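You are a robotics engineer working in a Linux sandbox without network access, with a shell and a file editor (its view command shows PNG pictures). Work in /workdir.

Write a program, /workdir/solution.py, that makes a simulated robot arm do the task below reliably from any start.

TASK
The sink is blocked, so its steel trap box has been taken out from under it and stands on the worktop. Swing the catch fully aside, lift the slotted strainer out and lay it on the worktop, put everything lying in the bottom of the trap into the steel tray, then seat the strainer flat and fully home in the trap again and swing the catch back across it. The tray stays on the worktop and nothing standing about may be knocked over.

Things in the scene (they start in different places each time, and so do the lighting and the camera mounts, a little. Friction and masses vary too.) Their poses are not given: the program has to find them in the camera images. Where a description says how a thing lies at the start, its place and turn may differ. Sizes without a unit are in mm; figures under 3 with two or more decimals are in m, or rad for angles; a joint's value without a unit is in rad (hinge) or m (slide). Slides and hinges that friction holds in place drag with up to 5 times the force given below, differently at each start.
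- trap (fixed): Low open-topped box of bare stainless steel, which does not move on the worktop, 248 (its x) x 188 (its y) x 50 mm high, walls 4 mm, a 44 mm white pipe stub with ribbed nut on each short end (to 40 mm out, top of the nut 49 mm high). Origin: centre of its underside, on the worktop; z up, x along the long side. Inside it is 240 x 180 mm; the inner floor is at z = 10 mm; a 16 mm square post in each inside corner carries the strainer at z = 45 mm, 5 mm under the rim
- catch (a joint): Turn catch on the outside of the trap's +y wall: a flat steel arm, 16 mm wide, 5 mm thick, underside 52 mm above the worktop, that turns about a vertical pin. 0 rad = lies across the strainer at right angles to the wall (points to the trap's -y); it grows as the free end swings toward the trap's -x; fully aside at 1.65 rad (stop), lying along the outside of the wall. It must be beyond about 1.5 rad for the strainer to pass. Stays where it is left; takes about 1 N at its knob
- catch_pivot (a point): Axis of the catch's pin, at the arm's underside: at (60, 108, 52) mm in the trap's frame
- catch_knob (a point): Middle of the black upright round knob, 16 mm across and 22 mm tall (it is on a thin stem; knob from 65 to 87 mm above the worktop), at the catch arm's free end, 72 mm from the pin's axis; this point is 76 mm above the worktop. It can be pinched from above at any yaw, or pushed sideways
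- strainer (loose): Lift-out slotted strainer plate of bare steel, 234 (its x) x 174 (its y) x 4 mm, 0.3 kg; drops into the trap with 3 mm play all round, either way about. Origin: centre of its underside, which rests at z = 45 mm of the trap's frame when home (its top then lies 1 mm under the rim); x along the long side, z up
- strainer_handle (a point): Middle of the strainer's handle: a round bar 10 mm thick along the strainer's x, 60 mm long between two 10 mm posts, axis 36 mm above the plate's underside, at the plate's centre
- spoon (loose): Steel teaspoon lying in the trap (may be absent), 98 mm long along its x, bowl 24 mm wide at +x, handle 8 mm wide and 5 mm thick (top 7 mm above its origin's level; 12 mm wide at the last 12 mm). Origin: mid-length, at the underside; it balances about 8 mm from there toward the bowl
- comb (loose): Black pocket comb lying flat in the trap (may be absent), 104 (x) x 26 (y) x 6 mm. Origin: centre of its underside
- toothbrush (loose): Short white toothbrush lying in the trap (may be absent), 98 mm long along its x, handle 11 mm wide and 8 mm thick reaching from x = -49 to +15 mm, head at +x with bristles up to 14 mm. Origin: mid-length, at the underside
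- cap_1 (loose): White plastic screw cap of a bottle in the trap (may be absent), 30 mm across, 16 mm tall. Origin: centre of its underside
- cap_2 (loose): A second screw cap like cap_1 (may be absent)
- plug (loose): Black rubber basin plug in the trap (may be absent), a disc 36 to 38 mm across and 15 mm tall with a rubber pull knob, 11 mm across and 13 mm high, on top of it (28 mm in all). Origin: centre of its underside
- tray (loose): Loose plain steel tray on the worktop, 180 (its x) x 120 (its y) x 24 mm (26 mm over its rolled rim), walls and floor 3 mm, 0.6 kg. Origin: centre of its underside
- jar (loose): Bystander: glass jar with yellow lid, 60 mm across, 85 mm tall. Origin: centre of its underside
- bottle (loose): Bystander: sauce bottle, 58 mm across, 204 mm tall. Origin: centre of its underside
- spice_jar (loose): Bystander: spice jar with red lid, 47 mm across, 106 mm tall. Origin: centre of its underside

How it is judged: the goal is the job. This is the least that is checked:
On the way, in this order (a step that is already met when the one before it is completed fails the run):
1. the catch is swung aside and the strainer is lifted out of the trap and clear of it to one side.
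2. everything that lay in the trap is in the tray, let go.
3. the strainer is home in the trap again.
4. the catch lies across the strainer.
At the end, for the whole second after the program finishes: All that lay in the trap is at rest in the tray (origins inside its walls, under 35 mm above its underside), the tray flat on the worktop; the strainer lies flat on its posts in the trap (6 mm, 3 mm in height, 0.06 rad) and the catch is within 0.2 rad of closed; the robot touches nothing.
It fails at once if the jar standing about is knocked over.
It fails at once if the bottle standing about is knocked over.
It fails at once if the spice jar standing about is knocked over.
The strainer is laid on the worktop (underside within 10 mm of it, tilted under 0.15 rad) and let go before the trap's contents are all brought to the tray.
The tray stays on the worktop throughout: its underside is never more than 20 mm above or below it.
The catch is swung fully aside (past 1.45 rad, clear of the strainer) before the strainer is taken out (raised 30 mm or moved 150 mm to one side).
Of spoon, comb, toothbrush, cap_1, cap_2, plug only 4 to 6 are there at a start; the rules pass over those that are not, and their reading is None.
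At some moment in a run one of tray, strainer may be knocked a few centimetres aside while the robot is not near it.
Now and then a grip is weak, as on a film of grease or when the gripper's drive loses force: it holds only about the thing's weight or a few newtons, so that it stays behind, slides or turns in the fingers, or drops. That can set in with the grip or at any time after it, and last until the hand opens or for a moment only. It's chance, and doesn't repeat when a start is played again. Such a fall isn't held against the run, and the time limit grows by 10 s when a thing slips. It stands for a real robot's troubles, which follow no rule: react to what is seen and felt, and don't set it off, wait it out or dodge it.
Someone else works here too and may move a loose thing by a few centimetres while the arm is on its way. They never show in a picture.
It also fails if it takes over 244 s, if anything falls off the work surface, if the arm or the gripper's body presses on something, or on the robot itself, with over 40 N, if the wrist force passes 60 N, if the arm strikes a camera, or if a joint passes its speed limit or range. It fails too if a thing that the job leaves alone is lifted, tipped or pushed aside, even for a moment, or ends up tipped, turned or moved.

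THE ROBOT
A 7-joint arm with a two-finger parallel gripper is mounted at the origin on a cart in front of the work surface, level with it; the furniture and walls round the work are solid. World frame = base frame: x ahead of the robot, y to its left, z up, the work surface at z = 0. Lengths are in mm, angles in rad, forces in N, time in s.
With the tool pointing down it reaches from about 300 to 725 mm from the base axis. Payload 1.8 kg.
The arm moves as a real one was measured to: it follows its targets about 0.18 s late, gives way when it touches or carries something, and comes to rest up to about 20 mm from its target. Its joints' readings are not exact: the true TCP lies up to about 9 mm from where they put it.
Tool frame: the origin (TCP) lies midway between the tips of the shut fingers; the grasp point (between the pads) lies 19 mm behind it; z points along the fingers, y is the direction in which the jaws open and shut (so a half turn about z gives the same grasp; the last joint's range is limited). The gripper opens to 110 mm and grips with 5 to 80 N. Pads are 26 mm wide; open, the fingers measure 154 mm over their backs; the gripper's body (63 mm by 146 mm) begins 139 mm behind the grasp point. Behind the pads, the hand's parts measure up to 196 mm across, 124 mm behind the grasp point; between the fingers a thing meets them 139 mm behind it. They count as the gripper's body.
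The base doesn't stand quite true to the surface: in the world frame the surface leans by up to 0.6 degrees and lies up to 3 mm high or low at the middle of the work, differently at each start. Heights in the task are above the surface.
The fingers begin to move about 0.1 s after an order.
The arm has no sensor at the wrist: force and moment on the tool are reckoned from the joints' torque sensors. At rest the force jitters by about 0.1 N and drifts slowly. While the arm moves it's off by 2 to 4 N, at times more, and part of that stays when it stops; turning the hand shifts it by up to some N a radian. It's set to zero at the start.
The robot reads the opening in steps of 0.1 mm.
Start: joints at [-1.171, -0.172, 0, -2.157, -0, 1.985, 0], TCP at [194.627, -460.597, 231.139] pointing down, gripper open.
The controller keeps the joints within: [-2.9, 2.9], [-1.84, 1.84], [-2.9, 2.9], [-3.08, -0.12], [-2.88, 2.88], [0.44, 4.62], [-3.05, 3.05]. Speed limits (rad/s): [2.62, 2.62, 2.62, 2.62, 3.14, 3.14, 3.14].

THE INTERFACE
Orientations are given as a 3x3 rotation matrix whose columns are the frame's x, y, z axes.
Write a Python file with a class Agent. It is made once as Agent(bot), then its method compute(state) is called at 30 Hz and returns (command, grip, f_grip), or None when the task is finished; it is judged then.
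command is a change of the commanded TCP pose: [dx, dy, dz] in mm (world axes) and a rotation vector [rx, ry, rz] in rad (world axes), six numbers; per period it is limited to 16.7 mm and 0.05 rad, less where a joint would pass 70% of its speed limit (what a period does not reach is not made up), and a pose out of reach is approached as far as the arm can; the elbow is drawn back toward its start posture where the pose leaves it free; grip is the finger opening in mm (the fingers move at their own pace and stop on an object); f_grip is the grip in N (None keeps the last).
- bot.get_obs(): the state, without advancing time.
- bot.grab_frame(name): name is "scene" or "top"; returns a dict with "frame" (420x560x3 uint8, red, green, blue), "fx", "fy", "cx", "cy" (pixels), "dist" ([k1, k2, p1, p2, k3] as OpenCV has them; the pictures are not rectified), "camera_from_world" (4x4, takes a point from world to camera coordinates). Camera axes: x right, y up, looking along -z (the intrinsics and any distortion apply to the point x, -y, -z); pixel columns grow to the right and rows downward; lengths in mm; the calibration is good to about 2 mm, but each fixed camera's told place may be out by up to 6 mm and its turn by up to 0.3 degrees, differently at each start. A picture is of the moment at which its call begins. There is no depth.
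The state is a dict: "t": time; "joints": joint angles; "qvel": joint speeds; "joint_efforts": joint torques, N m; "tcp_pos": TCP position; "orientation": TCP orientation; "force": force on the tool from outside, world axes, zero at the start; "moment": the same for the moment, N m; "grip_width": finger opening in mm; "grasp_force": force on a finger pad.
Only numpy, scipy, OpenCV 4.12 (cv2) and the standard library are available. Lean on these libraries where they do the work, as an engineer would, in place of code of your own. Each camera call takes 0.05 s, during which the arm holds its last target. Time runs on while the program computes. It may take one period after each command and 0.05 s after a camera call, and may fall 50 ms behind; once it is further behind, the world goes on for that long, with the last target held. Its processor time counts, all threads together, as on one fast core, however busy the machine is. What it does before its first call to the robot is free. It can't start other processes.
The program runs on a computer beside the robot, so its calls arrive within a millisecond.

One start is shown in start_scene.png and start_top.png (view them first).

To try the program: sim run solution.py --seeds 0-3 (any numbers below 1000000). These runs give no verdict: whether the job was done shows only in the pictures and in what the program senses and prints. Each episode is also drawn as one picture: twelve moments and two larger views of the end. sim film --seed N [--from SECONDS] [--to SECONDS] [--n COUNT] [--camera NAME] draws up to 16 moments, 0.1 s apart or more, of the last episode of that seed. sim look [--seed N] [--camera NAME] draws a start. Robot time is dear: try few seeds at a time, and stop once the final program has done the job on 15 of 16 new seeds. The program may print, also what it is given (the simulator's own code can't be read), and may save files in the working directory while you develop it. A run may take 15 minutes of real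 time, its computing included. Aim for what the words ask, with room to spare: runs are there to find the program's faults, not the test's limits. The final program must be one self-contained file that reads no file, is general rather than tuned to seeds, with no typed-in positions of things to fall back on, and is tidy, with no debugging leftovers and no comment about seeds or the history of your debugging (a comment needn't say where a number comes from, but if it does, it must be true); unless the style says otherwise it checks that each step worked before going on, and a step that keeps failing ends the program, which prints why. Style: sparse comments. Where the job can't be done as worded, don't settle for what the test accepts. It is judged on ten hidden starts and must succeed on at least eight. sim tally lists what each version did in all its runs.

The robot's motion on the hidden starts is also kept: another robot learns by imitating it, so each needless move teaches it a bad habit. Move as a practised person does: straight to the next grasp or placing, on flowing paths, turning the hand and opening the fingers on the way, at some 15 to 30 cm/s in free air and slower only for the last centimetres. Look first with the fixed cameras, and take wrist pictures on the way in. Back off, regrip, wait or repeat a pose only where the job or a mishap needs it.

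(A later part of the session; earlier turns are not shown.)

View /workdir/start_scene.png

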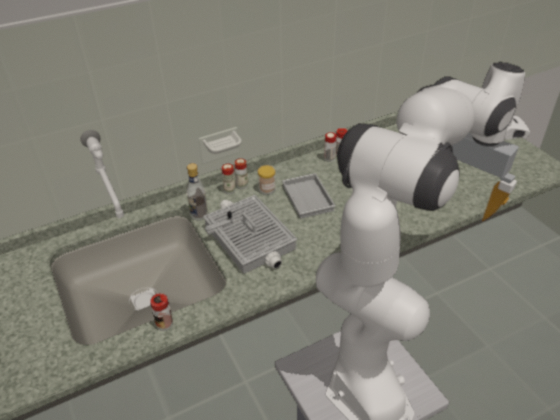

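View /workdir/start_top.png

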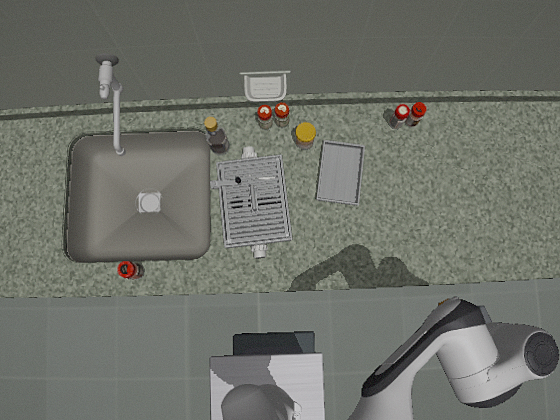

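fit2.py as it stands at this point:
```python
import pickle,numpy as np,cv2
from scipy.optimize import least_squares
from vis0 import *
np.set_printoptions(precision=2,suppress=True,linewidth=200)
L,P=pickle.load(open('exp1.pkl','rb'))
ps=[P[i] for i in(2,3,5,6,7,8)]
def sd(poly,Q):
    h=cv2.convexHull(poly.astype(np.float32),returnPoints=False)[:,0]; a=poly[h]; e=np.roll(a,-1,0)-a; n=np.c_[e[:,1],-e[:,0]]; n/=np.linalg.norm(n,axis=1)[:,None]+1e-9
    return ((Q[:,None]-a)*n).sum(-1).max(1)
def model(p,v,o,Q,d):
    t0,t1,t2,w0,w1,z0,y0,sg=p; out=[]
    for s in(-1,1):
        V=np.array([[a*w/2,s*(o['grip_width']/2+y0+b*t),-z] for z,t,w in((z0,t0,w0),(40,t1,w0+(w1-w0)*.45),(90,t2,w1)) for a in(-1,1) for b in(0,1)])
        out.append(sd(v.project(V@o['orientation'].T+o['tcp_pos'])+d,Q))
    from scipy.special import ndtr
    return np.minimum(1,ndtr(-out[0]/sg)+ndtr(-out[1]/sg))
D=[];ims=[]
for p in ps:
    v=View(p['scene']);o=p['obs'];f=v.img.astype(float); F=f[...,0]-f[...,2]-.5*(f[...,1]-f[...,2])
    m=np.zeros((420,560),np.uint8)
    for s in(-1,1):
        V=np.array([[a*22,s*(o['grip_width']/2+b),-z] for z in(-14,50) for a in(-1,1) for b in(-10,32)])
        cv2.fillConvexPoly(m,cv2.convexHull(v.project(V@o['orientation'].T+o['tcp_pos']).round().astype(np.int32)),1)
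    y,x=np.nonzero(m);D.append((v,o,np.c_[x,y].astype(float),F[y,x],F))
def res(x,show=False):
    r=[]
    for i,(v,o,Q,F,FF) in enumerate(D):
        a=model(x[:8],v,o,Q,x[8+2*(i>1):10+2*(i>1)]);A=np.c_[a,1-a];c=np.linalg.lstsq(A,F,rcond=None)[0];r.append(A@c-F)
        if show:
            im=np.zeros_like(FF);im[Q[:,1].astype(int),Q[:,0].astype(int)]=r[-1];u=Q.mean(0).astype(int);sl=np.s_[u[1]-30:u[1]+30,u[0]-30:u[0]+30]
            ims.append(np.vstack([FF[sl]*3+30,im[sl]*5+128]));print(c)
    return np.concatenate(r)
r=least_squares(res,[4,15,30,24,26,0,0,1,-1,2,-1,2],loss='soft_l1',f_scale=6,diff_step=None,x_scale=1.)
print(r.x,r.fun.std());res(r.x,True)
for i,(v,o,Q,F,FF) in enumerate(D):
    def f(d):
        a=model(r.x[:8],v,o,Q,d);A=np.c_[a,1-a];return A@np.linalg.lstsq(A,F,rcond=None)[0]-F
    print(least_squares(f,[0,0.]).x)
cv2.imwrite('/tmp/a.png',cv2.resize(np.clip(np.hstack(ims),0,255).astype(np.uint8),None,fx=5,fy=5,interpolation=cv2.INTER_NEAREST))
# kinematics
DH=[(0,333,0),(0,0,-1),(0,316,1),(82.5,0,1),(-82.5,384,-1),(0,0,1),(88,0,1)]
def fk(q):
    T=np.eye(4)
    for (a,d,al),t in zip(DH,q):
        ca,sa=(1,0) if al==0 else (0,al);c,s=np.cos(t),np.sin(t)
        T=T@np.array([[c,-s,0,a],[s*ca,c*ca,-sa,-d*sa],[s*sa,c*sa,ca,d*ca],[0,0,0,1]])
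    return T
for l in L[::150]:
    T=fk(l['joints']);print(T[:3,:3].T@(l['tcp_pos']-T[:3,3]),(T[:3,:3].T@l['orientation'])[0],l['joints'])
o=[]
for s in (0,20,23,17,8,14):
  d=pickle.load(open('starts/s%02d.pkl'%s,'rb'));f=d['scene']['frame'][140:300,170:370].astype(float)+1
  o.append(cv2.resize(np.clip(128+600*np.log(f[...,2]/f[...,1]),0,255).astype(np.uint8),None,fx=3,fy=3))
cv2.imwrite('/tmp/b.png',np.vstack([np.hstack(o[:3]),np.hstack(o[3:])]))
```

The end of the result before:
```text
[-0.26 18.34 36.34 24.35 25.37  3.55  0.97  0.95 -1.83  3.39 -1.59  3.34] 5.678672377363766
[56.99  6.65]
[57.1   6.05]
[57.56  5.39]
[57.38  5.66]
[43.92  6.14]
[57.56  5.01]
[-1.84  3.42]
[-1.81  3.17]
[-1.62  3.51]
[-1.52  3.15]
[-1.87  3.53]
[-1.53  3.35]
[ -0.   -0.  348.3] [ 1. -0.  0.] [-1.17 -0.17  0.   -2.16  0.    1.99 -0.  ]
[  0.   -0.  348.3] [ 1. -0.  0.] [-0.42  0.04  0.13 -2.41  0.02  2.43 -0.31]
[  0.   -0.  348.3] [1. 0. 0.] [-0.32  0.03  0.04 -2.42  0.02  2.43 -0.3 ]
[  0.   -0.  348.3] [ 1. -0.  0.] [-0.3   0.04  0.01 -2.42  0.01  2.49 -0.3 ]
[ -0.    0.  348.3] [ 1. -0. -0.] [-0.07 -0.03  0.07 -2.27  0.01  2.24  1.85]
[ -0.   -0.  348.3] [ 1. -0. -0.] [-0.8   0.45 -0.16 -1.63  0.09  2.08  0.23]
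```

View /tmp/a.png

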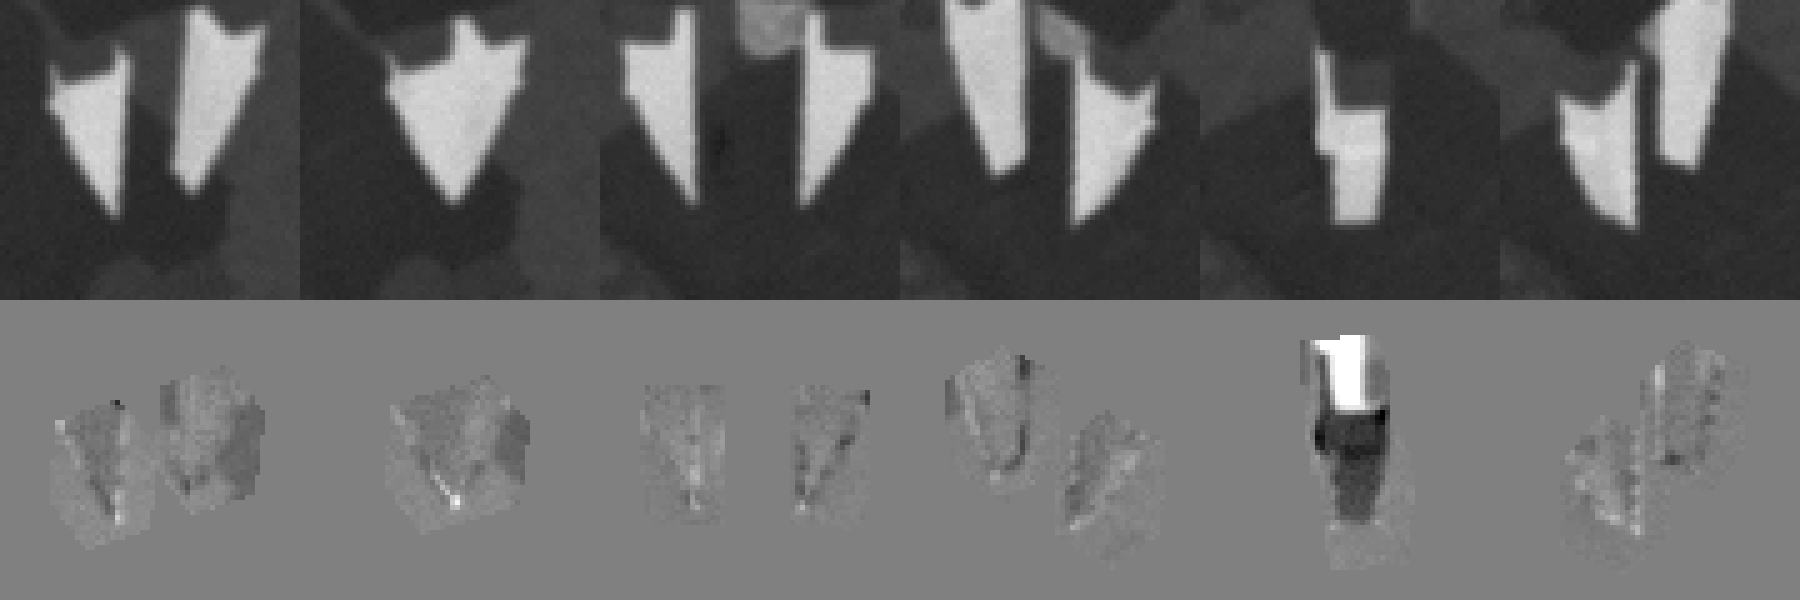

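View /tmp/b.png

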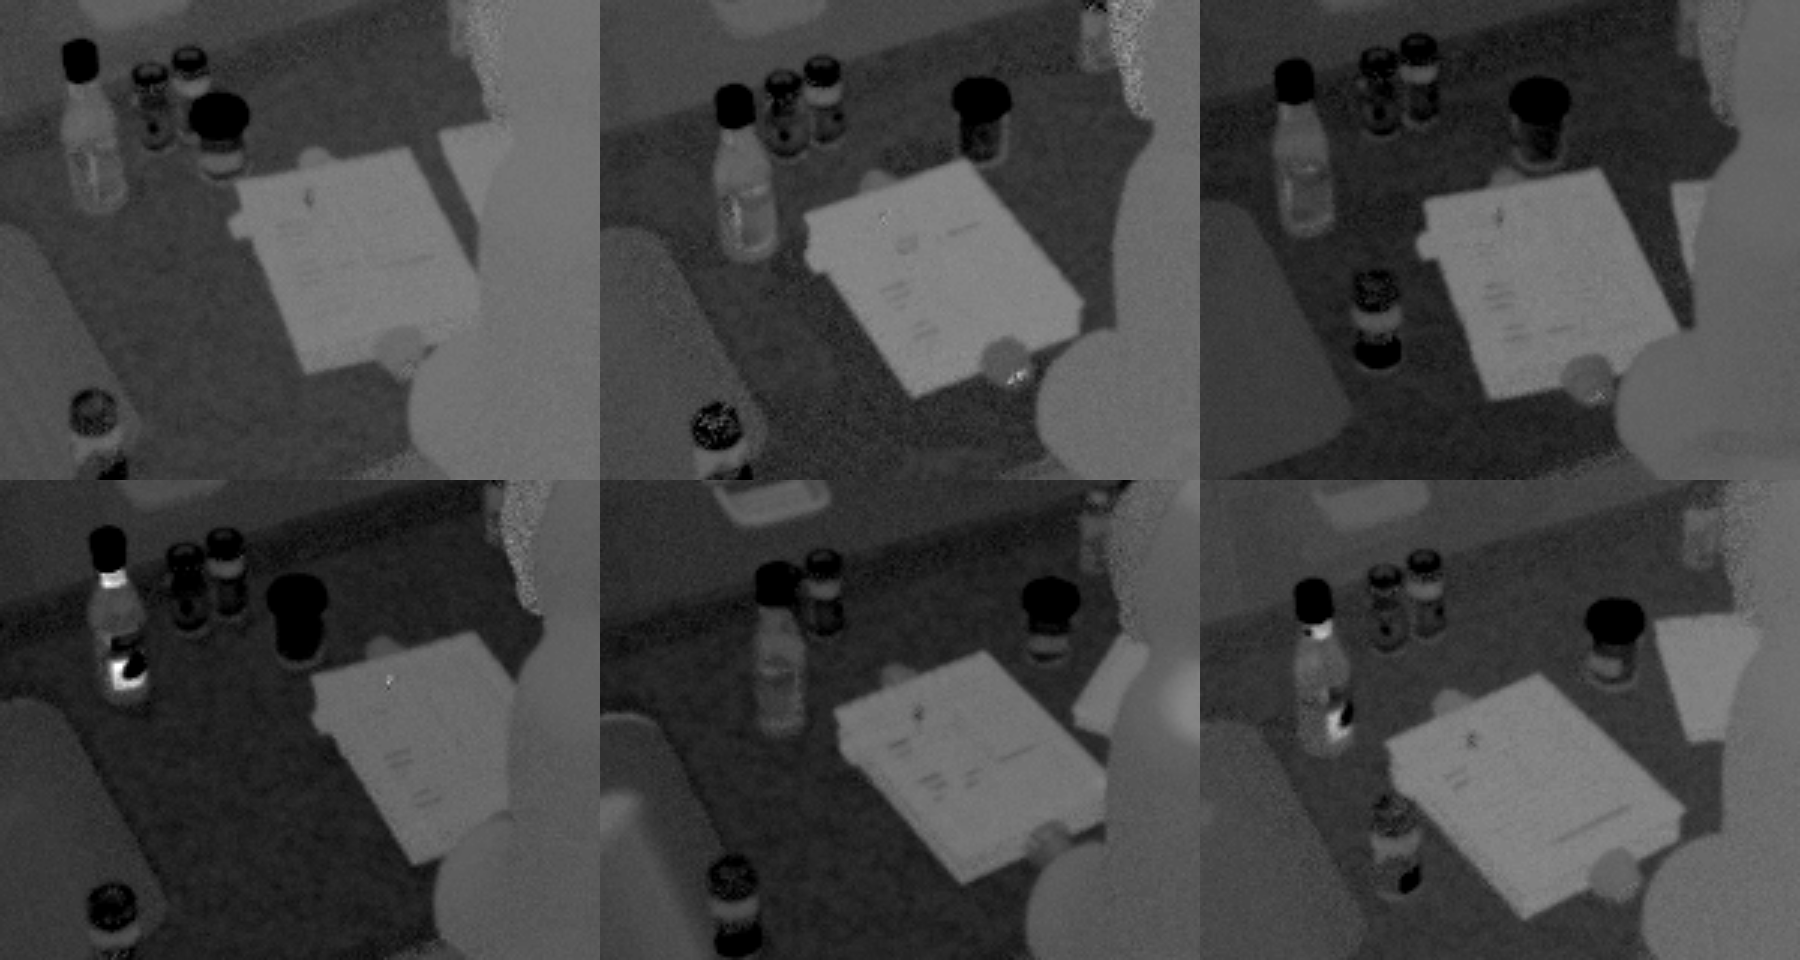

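```bash
mkdir -p /workdir/parts; cd /workdir; cat > parts/a_geometry.py <<'E'
"""Empties the sink trap into the tray and closes it up again.

Poses are [x, y, yaw] (things) or [x, y, z, yaw] (the hand, pointing down), in mm and rad, in the
world as the top camera sees it, with the worktop at z = 0. The arm's readings are tied to that
frame by seeing the fingers in the scene camera and by touching the strainer.
"""
from dataclasses import dataclass

import cv2
import numpy as np
from scipy.optimize import least_squares
from scipy.spatial.transform import Rotation

cv2.setNumThreads(1)

TRAP, TRAP_INSIDE, RIM, FLOOR = (248, 188), (240, 180), 50, 10
POSTS = np.array([[sx * 112, sy * 82] for sx in (-1, 1) for sy in (-1, 1)])
PLATE, PLATE_THICK, SEAT, BAR = (234, 174), 4, 45, 10
TRAY, TRAY_RIM, TRAY_FLOOR = (180, 120), 26, 3
PIVOT, CATCH_ARM, CATCH_ASIDE = np.array([60, 108]), 72, 1.63
KNOB, KNOB_MIDDLE, KNOB_TOP = 16, 76, 87
PAD = 26
REACH = (330, 735)


class Failure(Exception):
    pass


def turn(yaw):
    c, s = np.cos(yaw), np.sin(yaw)
    return np.array([[c, -s], [s, c]])


def to_world(pose, points):
    return np.asarray(points) @ turn(pose[-1]).T + pose[:2]


def to_local(pose, points):
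    return (np.asarray(points) - pose[:2]) @ turn(pose[-1])


def at_height(points, z):
    points = np.asarray(points, float)
    return np.concatenate([points, np.broadcast_to(z, points.shape[:-1])[..., None]], -1)


def nearest_turn(yaw, to):
    """The angle equal to yaw, but for half turns, that is closest to `to`."""
    return to + (yaw - to + np.pi / 2) % np.pi - np.pi / 2


def pointing_down(yaw):
    c, s = np.cos(yaw), np.sin(yaw)
    return np.array([[c, s, 0], [s, -c, 0], [0, 0, -1]])


def rectangle(pose, size):
    return to_world(pose, np.array([[1, 1], [-1, 1], [-1, -1], [1, -1]]) * size / 2)


def box(pose, size, bottom, top):
    corners = rectangle(pose, size)
    return np.vstack([at_height(corners, bottom), at_height(corners, top)])


def rectangle_gap(points, size):
    """Signed distance from points, given in a rectangle's own frame, to that rectangle."""
    d = np.abs(points) - np.asarray(size) / 2
    return np.linalg.norm(np.maximum(d, 0), axis=-1) + np.minimum(d.max(-1), 0)


def knob_place(trap, angle):
    angle = np.asarray(angle)
    return to_world(trap, PIVOT - CATCH_ARM * np.stack([np.sin(angle), np.cos(angle)], -1))


def finger_thickness(height):
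    return 2.5 + 0.385 * height


def arm_spheres(state):
    """Centres and radii of balls that cover the arm and the hand."""
    links = [(0, 333, 0), (0, 0, -1), (0, 316, 1), (82.5, 0, 1), (-82.5, 384, -1), (0, 0, 1), (88, 0, 1)]
    cover = {
        0: [(0, 0, -100, 110), (0, 0, 0, 135)],
        2: [(0, 0, -160, 80), (0, 0, -80, 80), (40, 0, -20, 90)],
        3: [(0, 0, -55, 75), (0, 0, 0, 80), (0, 0, 55, 75), (-55, 55, 20, 80)],
        4: [(0, 0, -270, 72), (0, 10, -220, 72), (0, 45, -170, 62), (0, 70, -120, 55),
            (0, 75, -60, 60), (0, 70, 0, 65), (0, 0, 0, 68)],
        6: [(0, 0, -55, 60), (0, 0, 0, 60), (0, 0, 60, 60), (45, 45, 85, 50), (45, -45, 85, 50),
            (0, 48, 150, 55), (0, -48, 150, 55), (0, 48, 200, 50), (0, -48, 200, 50),
            (0, 30, 260, 40), (0, -30, 260, 40), (0, 0, 315, 42)],
    }
    frame, spheres = np.eye(4), []
    for i, ((a, d, twist), q) in enumerate(zip(links, state["joints"])):
        step = np.eye(4)
        step[:3, :3] = Rotation.from_euler("XZ", [twist * np.pi / 2, q]).as_matrix()
        step[:3, 3] = [a, 0, 0] + d * step[:3, 2]
        frame = frame @ step
        spheres += [(*(frame @ [x, y, z, 1])[:3], r) for x, y, z, r in cover.get(i, [])]
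    spheres = np.array(spheres)
    return spheres[:, :3], spheres[:, 3]


E
cat > parts/b_vision.py <<'E'
class Grid:
    """A raster on a level plane; columns run along the pose's x and rows along its y."""

    def __init__(self, pose, size, cell):
        self.cell = cell
        self.shape = int(size[1] / cell) + 1, int(size[0] / cell) + 1
        self.axes = turn(pose[-1]) * cell
        self.origin = pose[:2] - self.axes @ (np.array(self.shape[::-1]) - 1) / 2

    def world(self, cells):
        return np.asarray(cells) @ self.axes.T + self.origin

    def cells(self, points):
        return (np.asarray(points) - self.origin) @ self.axes / self.cell ** 2

    def points(self):
        return self.world(np.dstack(np.indices(self.shape)[::-1]))

    def polygon(self, points):
        mask = np.zeros(self.shape, np.uint8)
        hull = cv2.convexHull(np.round(self.cells(points) * 16).astype(np.int32))
        return cv2.fillConvexPoly(mask, hull, 1, shift=4) > 0


WORKTOP = Grid(np.array([520, 0, 0]), (720, 1560), 4)


class View:
    """One picture, its camera, and the arm's state when it was taken."""

    def __init__(self, shot, state):
        self.state = state
        self.image = shot["frame"].astype(np.float32)
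        self.matrix = np.array([[shot["fx"], 0, shot["cx"]], [0, shot["fy"], shot["cy"]], [0, 0, 1]])
        self.dist = np.asarray(shot["dist"], float)
        pose = np.diag([1, -1, -1]) @ np.asarray(shot["camera_from_world"])[:3]
        self.rotation, self.eye = pose[:, :3], -pose[:, :3].T @ pose[:, 3]
        # Blue over green tells steel from the worktop, in light and in shadow alike.
        smooth = cv2.GaussianBlur(self.image, (3, 3), 0.6) + 3
        self.blueness = cv2.log(smooth[..., 2] / smooth[..., 1])
        self.grey = cv2.cvtColor(self.image, cv2.COLOR_RGB2GRAY)
        self.hidden = np.zeros(self.grey.shape, np.uint8)
        centres, radii = arm_spheres(state)
        radii = radii * shot["fx"] / ((centres - self.eye) @ self.rotation[2])
        for pixel, radius in zip(self.project(centres), radii):
            cv2.circle(self.hidden, np.round(pixel).astype(int).tolist(), int(radius + 1.5), 1, -1)

    def project(self, points):
        seen = (np.reshape(points, (-1, 3)) - self.eye) @ self.rotation.T
        return cv2.projectPoints(seen, np.zeros(3), np.zeros(3), self.matrix, self.dist)[0][:, 0]

    def locate(self, pixel, z):
        ray = cv2.undistortPoints(np.array([[pixel]], float), self.matrix, self.dist)[0, 0]
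        return self.cast(self.eye + np.append(ray, 1) @ self.rotation, z)

    def cast(self, points, z):
        """Where the lines of sight through the points meet the level z."""
        rays = points - self.eye
        return self.eye[:2] + rays[..., :2] * (z - self.eye[2]) / rays[..., 2:]

    def rectify(self, image, grid, z, outside=0, how=cv2.INTER_LINEAR):
        plane = np.vstack([np.column_stack([grid.axes, grid.origin]), [0, 0, z]])
        plane[:, 2] -= self.eye
        maps = cv2.initUndistortRectifyMap(self.matrix, self.dist, np.linalg.inv(self.rotation @ plane),
                                           np.eye(3), grid.shape[::-1], cv2.CV_32FC1)
        return cv2.remap(image, *maps, how, borderValue=outside)


def sample(image, pixels):
    return cv2.remap(image, pixels.astype(np.float32), None, cv2.INTER_LINEAR, borderMode=cv2.BORDER_REPLICATE)


def fit_outline(view, feature, solids, guess, spread, contrast, reaches, hidden=None):
    """Fits the outlines of convex solids(parameters) to the places where `feature` drops.

    Returns the parameters, their standard errors and the share of the outline that was found.
    """
    value = guess = np.array(guess, float)
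    spread = np.array(spread, float)
    for reach in reaches:
        corners = solids(value)
        count = corners.shape[1]
        pixels = view.project(corners)
        mix, normals = [], []
        for first in range(0, len(pixels), count):
            hull = cv2.convexHull(pixels[first:first + count].astype(np.float32), returnPoints=False)[:, 0] + first
            for a, b in zip(hull, np.roll(hull, -1)):
                edge = pixels[b] - pixels[a]
                length = np.hypot(*edge)
                along = np.arange(1.5, length - 1.5, 1.5) / length
                weights = np.zeros((len(along), len(pixels)))
                weights[:, a], weights[:, b] = 1 - along, along
                mix.append(weights)
                normals.append(np.tile([edge[1] / length, -edge[0] / length], (len(along), 1)))
        mix, normals = np.vstack(mix), np.vstack(normals)
        points = view.project(mix @ corners.reshape(-1, 3))
        steps = np.arange(-reach - 1.5, reach + 1.6, 0.25)
        lines = points[:, None] + steps[:, None] * normals[:, None]
        profile = sample(feature, lines)
        drop = cv2.GaussianBlur(profile[:, :-12] - profile[:, 12:], (13, 1), 2.5)
        best = drop.argmax(1)
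        found = (drop.max(1) > contrast) & (best > 0) & (best < drop.shape[1] - 1)
        if hidden is not None:
            found &= ~sample(hidden, lines).any(1)
        miss = steps[6:-6][best[found]]
        slopes = np.column_stack([
            ((mix @ (view.project(solids(value + d)) - pixels)) * normals).sum(1)[found] * 100
            for d in np.diag(spread) / 100])
        start = (value - guess) / spread
        weight = np.ones(len(miss))
        for _ in range(6):
            information = slopes.T @ (slopes * weight[:, None]) + np.eye(len(value))
            step = np.linalg.solve(information, slopes.T @ (weight * miss) - start)
            weight = 1 / (1 + ((slopes @ step - miss) / (0.2 * reach + 0.2)) ** 2) ** 2
        value = value + step * spread
    return value, spread * np.sqrt(np.diag(np.linalg.inv(information))), (weight > 0.3).sum() / len(points)


def best_rectangle(evidence, size, near=None):
    """The pose of the rectangle on WORKTOP that holds most evidence, and the mean it holds."""
    window = round(size[0] / WORKTOP.cell), round(size[1] / WORKTOP.cell)
    if near is None:
        centre, span, yaws = WORKTOP.world(np.array(WORKTOP.shape[::-1]) / 2), 1400, np.arange(0, np.pi, 0.1)
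    else:
        centre, span, yaws = near[:2], size[0] + 240, near[2] + np.arange(-12, 13) * 0.06
    best = -np.inf, None, 0
    for yaw in yaws:
        grid = Grid(np.append(centre, yaw), (span, span), WORKTOP.cell)
        warp = np.column_stack([turn(yaw), WORKTOP.cells(grid.origin)])
        held = cv2.blur(cv2.warpAffine(evidence, warp, grid.shape, flags=cv2.WARP_INVERSE_MAP), window)
        score = held
        if near is not None:
            away = np.hypot(*np.ogrid[-span / 2:span / 2:1j * len(held), -span / 2:span / 2:1j * len(held)])
            score = held - 4e-4 * away - 0.03 * abs(yaw - near[2])
        _, top, _, cell = cv2.minMaxLoc(score)
        if top > best[0]:
            middle = cell - (1 - np.array(window) % 2) / 2
            best = top, np.append(grid.world(middle), yaw), held[cell[::-1]]
    return best[1:]


def find_knob(view, trap, angles):
    """The catch angle at which the black knob shows, or None."""
    places = view.project(at_height(knob_place(trap, angles), KNOB_MIDDLE))[None]
    spot = sample(cv2.GaussianBlur(view.grey, (0, 0), 1.5), places)[0]
    dark = spot < spot.min() + 0.25 * (np.median(spot) - spot.min())
    dark &= np.abs(angles - angles[spot.argmin()]) < 0.2
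    return angles[dark].mean() if spot.min() < 0.55 * np.median(spot) else None


def find_bystanders(view):
    """Upright cylinders [x, y, radius, top], from the coloured lids."""
    hue, saturation, value = cv2.split(cv2.cvtColor(cv2.GaussianBlur(view.image, (3, 3), 0), cv2.COLOR_RGB2HSV))
    vivid = (value > 50) & (view.hidden == 0)
    yellow = vivid & (saturation > 0.42) & (hue > 28) & (hue < 75)
    red = vivid & (saturation > 0.55) & ((hue < 24) | (hue > 340))
    cylinders = []
    for mask in (yellow, red):
        for contour in cv2.findContours(mask.astype(np.uint8), cv2.RETR_EXTERNAL, cv2.CHAIN_APPROX_NONE)[0]:
            hull = cv2.convexHull(contour)
            if cv2.contourArea(hull) < 50:
                continue
            pixel, sides, _ = cv2.minAreaRect(hull)
            width = (min(sides) + 1) * (view.eye[2] - 85) / view.matrix[0, 0]
            if mask is red:
                cylinders.append([*view.locate(pixel, 98), 25, 106])
            elif width > 50:
                cylinders.append([*view.locate(pixel, 80), 31, 85])
            else:
                place = view.locate(pixel, 192)
                cylinders += [[*place, 30, 150], [*place, 19, 204]]
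    return np.reshape(cylinders, (-1, 4))


def finger_shift(view):
    """How far, across the line of sight, the fingers appear from where the joints put them."""
    state = view.state
    fingers = np.array([[[a * PAD / 2, side * (state["grip_width"] / 2 + b * finger_thickness(h)), -h]
                         for h in (0, 80) for a in (-1, 1) for b in (0, 1)] for side in (-1, 1)])
    fingers = fingers @ state["orientation"].T + state["tcp_pos"]
    sight = state["tcp_pos"] - view.eye
    across = np.linalg.svd(sight[None])[2][1:]
    orange = view.image @ np.float32([1, -0.5, -0.5])
    level = np.percentile(sample(orange, view.project(fingers.mean(1))[:, None] + np.mgrid[-6:7, -6:7].reshape(2, -1).T), 80)
    shift, error, share = fit_outline(view, orange, lambda s: fingers + s @ across, [0, 0], [12, 12],
                                      0.4 * level, (7, 4, 2, 1.5))
    return (across, shift) if level > 15 and share > 0.3 and error.max() < 1.5 else None


E
cat > parts/c_scene.py <<'E'
class Scene:
    """What is known of the things on the worktop."""

    def __init__(self, top, side):
        self.bare = top
        blueness = cv2.medianBlur(top.rectify(top.blueness, WORKTOP, 0, np.nan), 5)
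        reach = np.linalg.norm(WORKTOP.points(), axis=-1)
        near = (reach > 400) & (reach < REACH[1]) & (WORKTOP.points()[..., 0] > 350)
        near &= top.rectify(top.hidden, WORKTOP, 0, 1) == 0
        self.worktop_tint, steel = np.nanpercentile(blueness[near], [30, 93])
        self.contrast = steel - self.worktop_tint
        self.bystanders = find_bystanders(top)

        trap, held = best_rectangle(self.steel(top, RIM), TRAP)
        self.trap, _, share = self.fit_box(top, trap, TRAP, 0, RIM)
        if held < 0.6 or share < 0.5:
            raise Failure("the trap was not found")
        ways = [self.trap + [0, 0, half] for half in (0, np.pi)]
        angles = np.arange(-0.4, 0.6, 0.01)
        self.trap = min(ways, key=lambda way: self.bracket_tint(top, way * 1))
        self.catch = find_knob(top, self.trap, angles)
        if self.catch is None:
            raise Failure("the catch's knob was not found")

        evidence = self.steel(top, TRAY_RIM)
        evidence[self.covered(top, box(self.trap, np.add(TRAP, 10), 0, RIM), TRAY_RIM)] = -1
        tray, held = best_rectangle(evidence, TRAY)
        self.tray, _, share = self.fit_box(top, tray, TRAY, 0, TRAY_RIM)
        if held < 0.6 or share < 0.5:
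            raise Failure("the tray was not found")
        self.strainer = None

        # The scene camera is moved so that it agrees with the top camera about the trap.
        solid = box(self.trap, TRAP, 0, RIM)[None]
        across = np.linalg.svd((solid[0].mean(0) - side.eye)[None])[2][1:]
        shift, _, share = fit_outline(side, side.blueness, lambda s: solid + s @ across, [0, 0], [15, 15],
                                      0.4 * self.contrast, (9, 5, 2, 1.5), side.hidden)
        if share < 0.2:
            raise Failure("the scene camera does not show the trap")
        self.side_shift = shift @ across

    def bracket_tint(self, view, trap):
        pivot = view.project(at_height(to_world(trap, PIVOT), RIM))
        return -sample(cv2.blur(view.blueness, (3, 3)), pivot[None])[0, 0]

    def steel(self, view, z):
        """On WORKTOP: 1 for steel, -1 for anything else, 0 where the arm is in the way."""
        level = (view.rectify(view.blueness, WORKTOP, z, -9) - self.worktop_tint) / self.contrast
        level = cv2.morphologyEx(cv2.blur(level, (2, 2)), cv2.MORPH_CLOSE, np.ones((3, 3)))
        evidence = np.clip((level - 0.62) * 5, -1, 1)
        evidence[view.rectify(view.hidden, WORKTOP, z) > 0] = 0
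        return evidence

    @staticmethod
    def covered(view, corners, z):
        return WORKTOP.polygon(view.cast(corners, z))

    def fit_box(self, view, pose, size, bottom, top):
        return fit_outline(view, view.blueness, lambda p: box(p, size, bottom, top)[None], pose, [8, 8, 0.08],
                           0.4 * self.contrast, (4, 2, 1.5), view.hidden)


E
cat > t1.py <<'E'
import pickle,glob,time,sys
exec(''.join(open(f).read() for f in sorted(glob.glob('parts/[abc]*.py'))))
np.set_printoptions(precision=2,suppress=True,linewidth=200)
ims=[]
for f in sorted(glob.glob('starts/*.pkl')):
    d=pickle.load(open(f,'rb'));t=time.time();top=View(d['top'],d['obs']);side=View(d['scene'],d['obs']);t1=time.time()
    s=Scene(top,side);t2=time.time()
    print(f[-7:-4],s.trap,s.tray,round(s.catch,3),s.side_shift,round(s.contrast,3),len(s.bystanders),'%.3f %.3f'%(t1-t,t2-t1),
      [round(s.fit_box(top,*a)[2],2) for a in((s.trap,TRAP,0,RIM),(s.tray,TRAY,0,TRAY_RIM))],
      fit_outline(top,top.blueness,lambda p:box(p[:3],p[3:],0,RIM)[None],[*s.trap,*TRAP],[8,8,.1,8,8],.07,(2,1.5))[0][3:],
      fit_outline(top,top.blueness,lambda p:box(p[:3],p[3:],0,26)[None],[*s.tray,*TRAY],[8,8,.1,8,8],.07,(2,1.5))[0][3:])
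    im=cv2.resize(d['top']['frame'][...,::-1],None,fx=2,fy=2)
    def pl(P,c): cv2.polylines(im,[np.round((top.project(P)*2+.5)*16).astype(np.int32)],True,c,1,cv2.LINE_AA,4)
    pl(at_height(rectangle(s.trap,TRAP),50),(0,0,255));pl(at_height(rectangle(s.tray,TRAY),26),(0,0,255))
    a=np.linspace(0,6.28,20);C=np.c_[np.cos(a),np.sin(a)]
    pl(at_height(C*10+knob_place(s.trap,s.catch),76),(0,255,0))
    for x,y,r,h in s.bystanders: pl(at_height(C*r+[x,y],h),(255,0,0));pl(at_height(C*r+[x,y],0),(255,255,0))
    ims.append(im[180:620,220:900])
cv2.imwrite('/tmp/a.png',np.vstack([np.hstack(ims[i*3:i*3+3]) for i in range(4)]))
L,P=pickle.load(open('exp1.pkl','rb'));ims=[]
for p in P:
    v=View(p['scene'],p['obs']);t=time.time();r=finger_shift(v);print(None if r is None else r[1]@r[0],time.time()-t)
for i in(0,2,6,8,9,10):
  for n in('top','scene'):
    v=View(P[i][n],P[i]['obs']);im=P[i][n]['frame'][...,::-1].copy();cv2.drawContours(im,cv2.findContours(v.hidden,cv2.RETR_LIST,1)[0],-1,(0,0,255));ims.append(im[:,60:])
cv2.imwrite('/tmp/b.png',np.vstack([np.hstack(ims[i*4:i*4+4]) for i in range(3)]))
E
python3 t1.py
```

View /tmp/a.png

View /tmp/b.png

```text
Traceback (most recent call last):
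  File "/workdir/t1.py", line 7, in <module>
    s=Scene(top,side);t2=time.time()
  File "<string>", line 311, in __init__
Failure: the trap was not found
```

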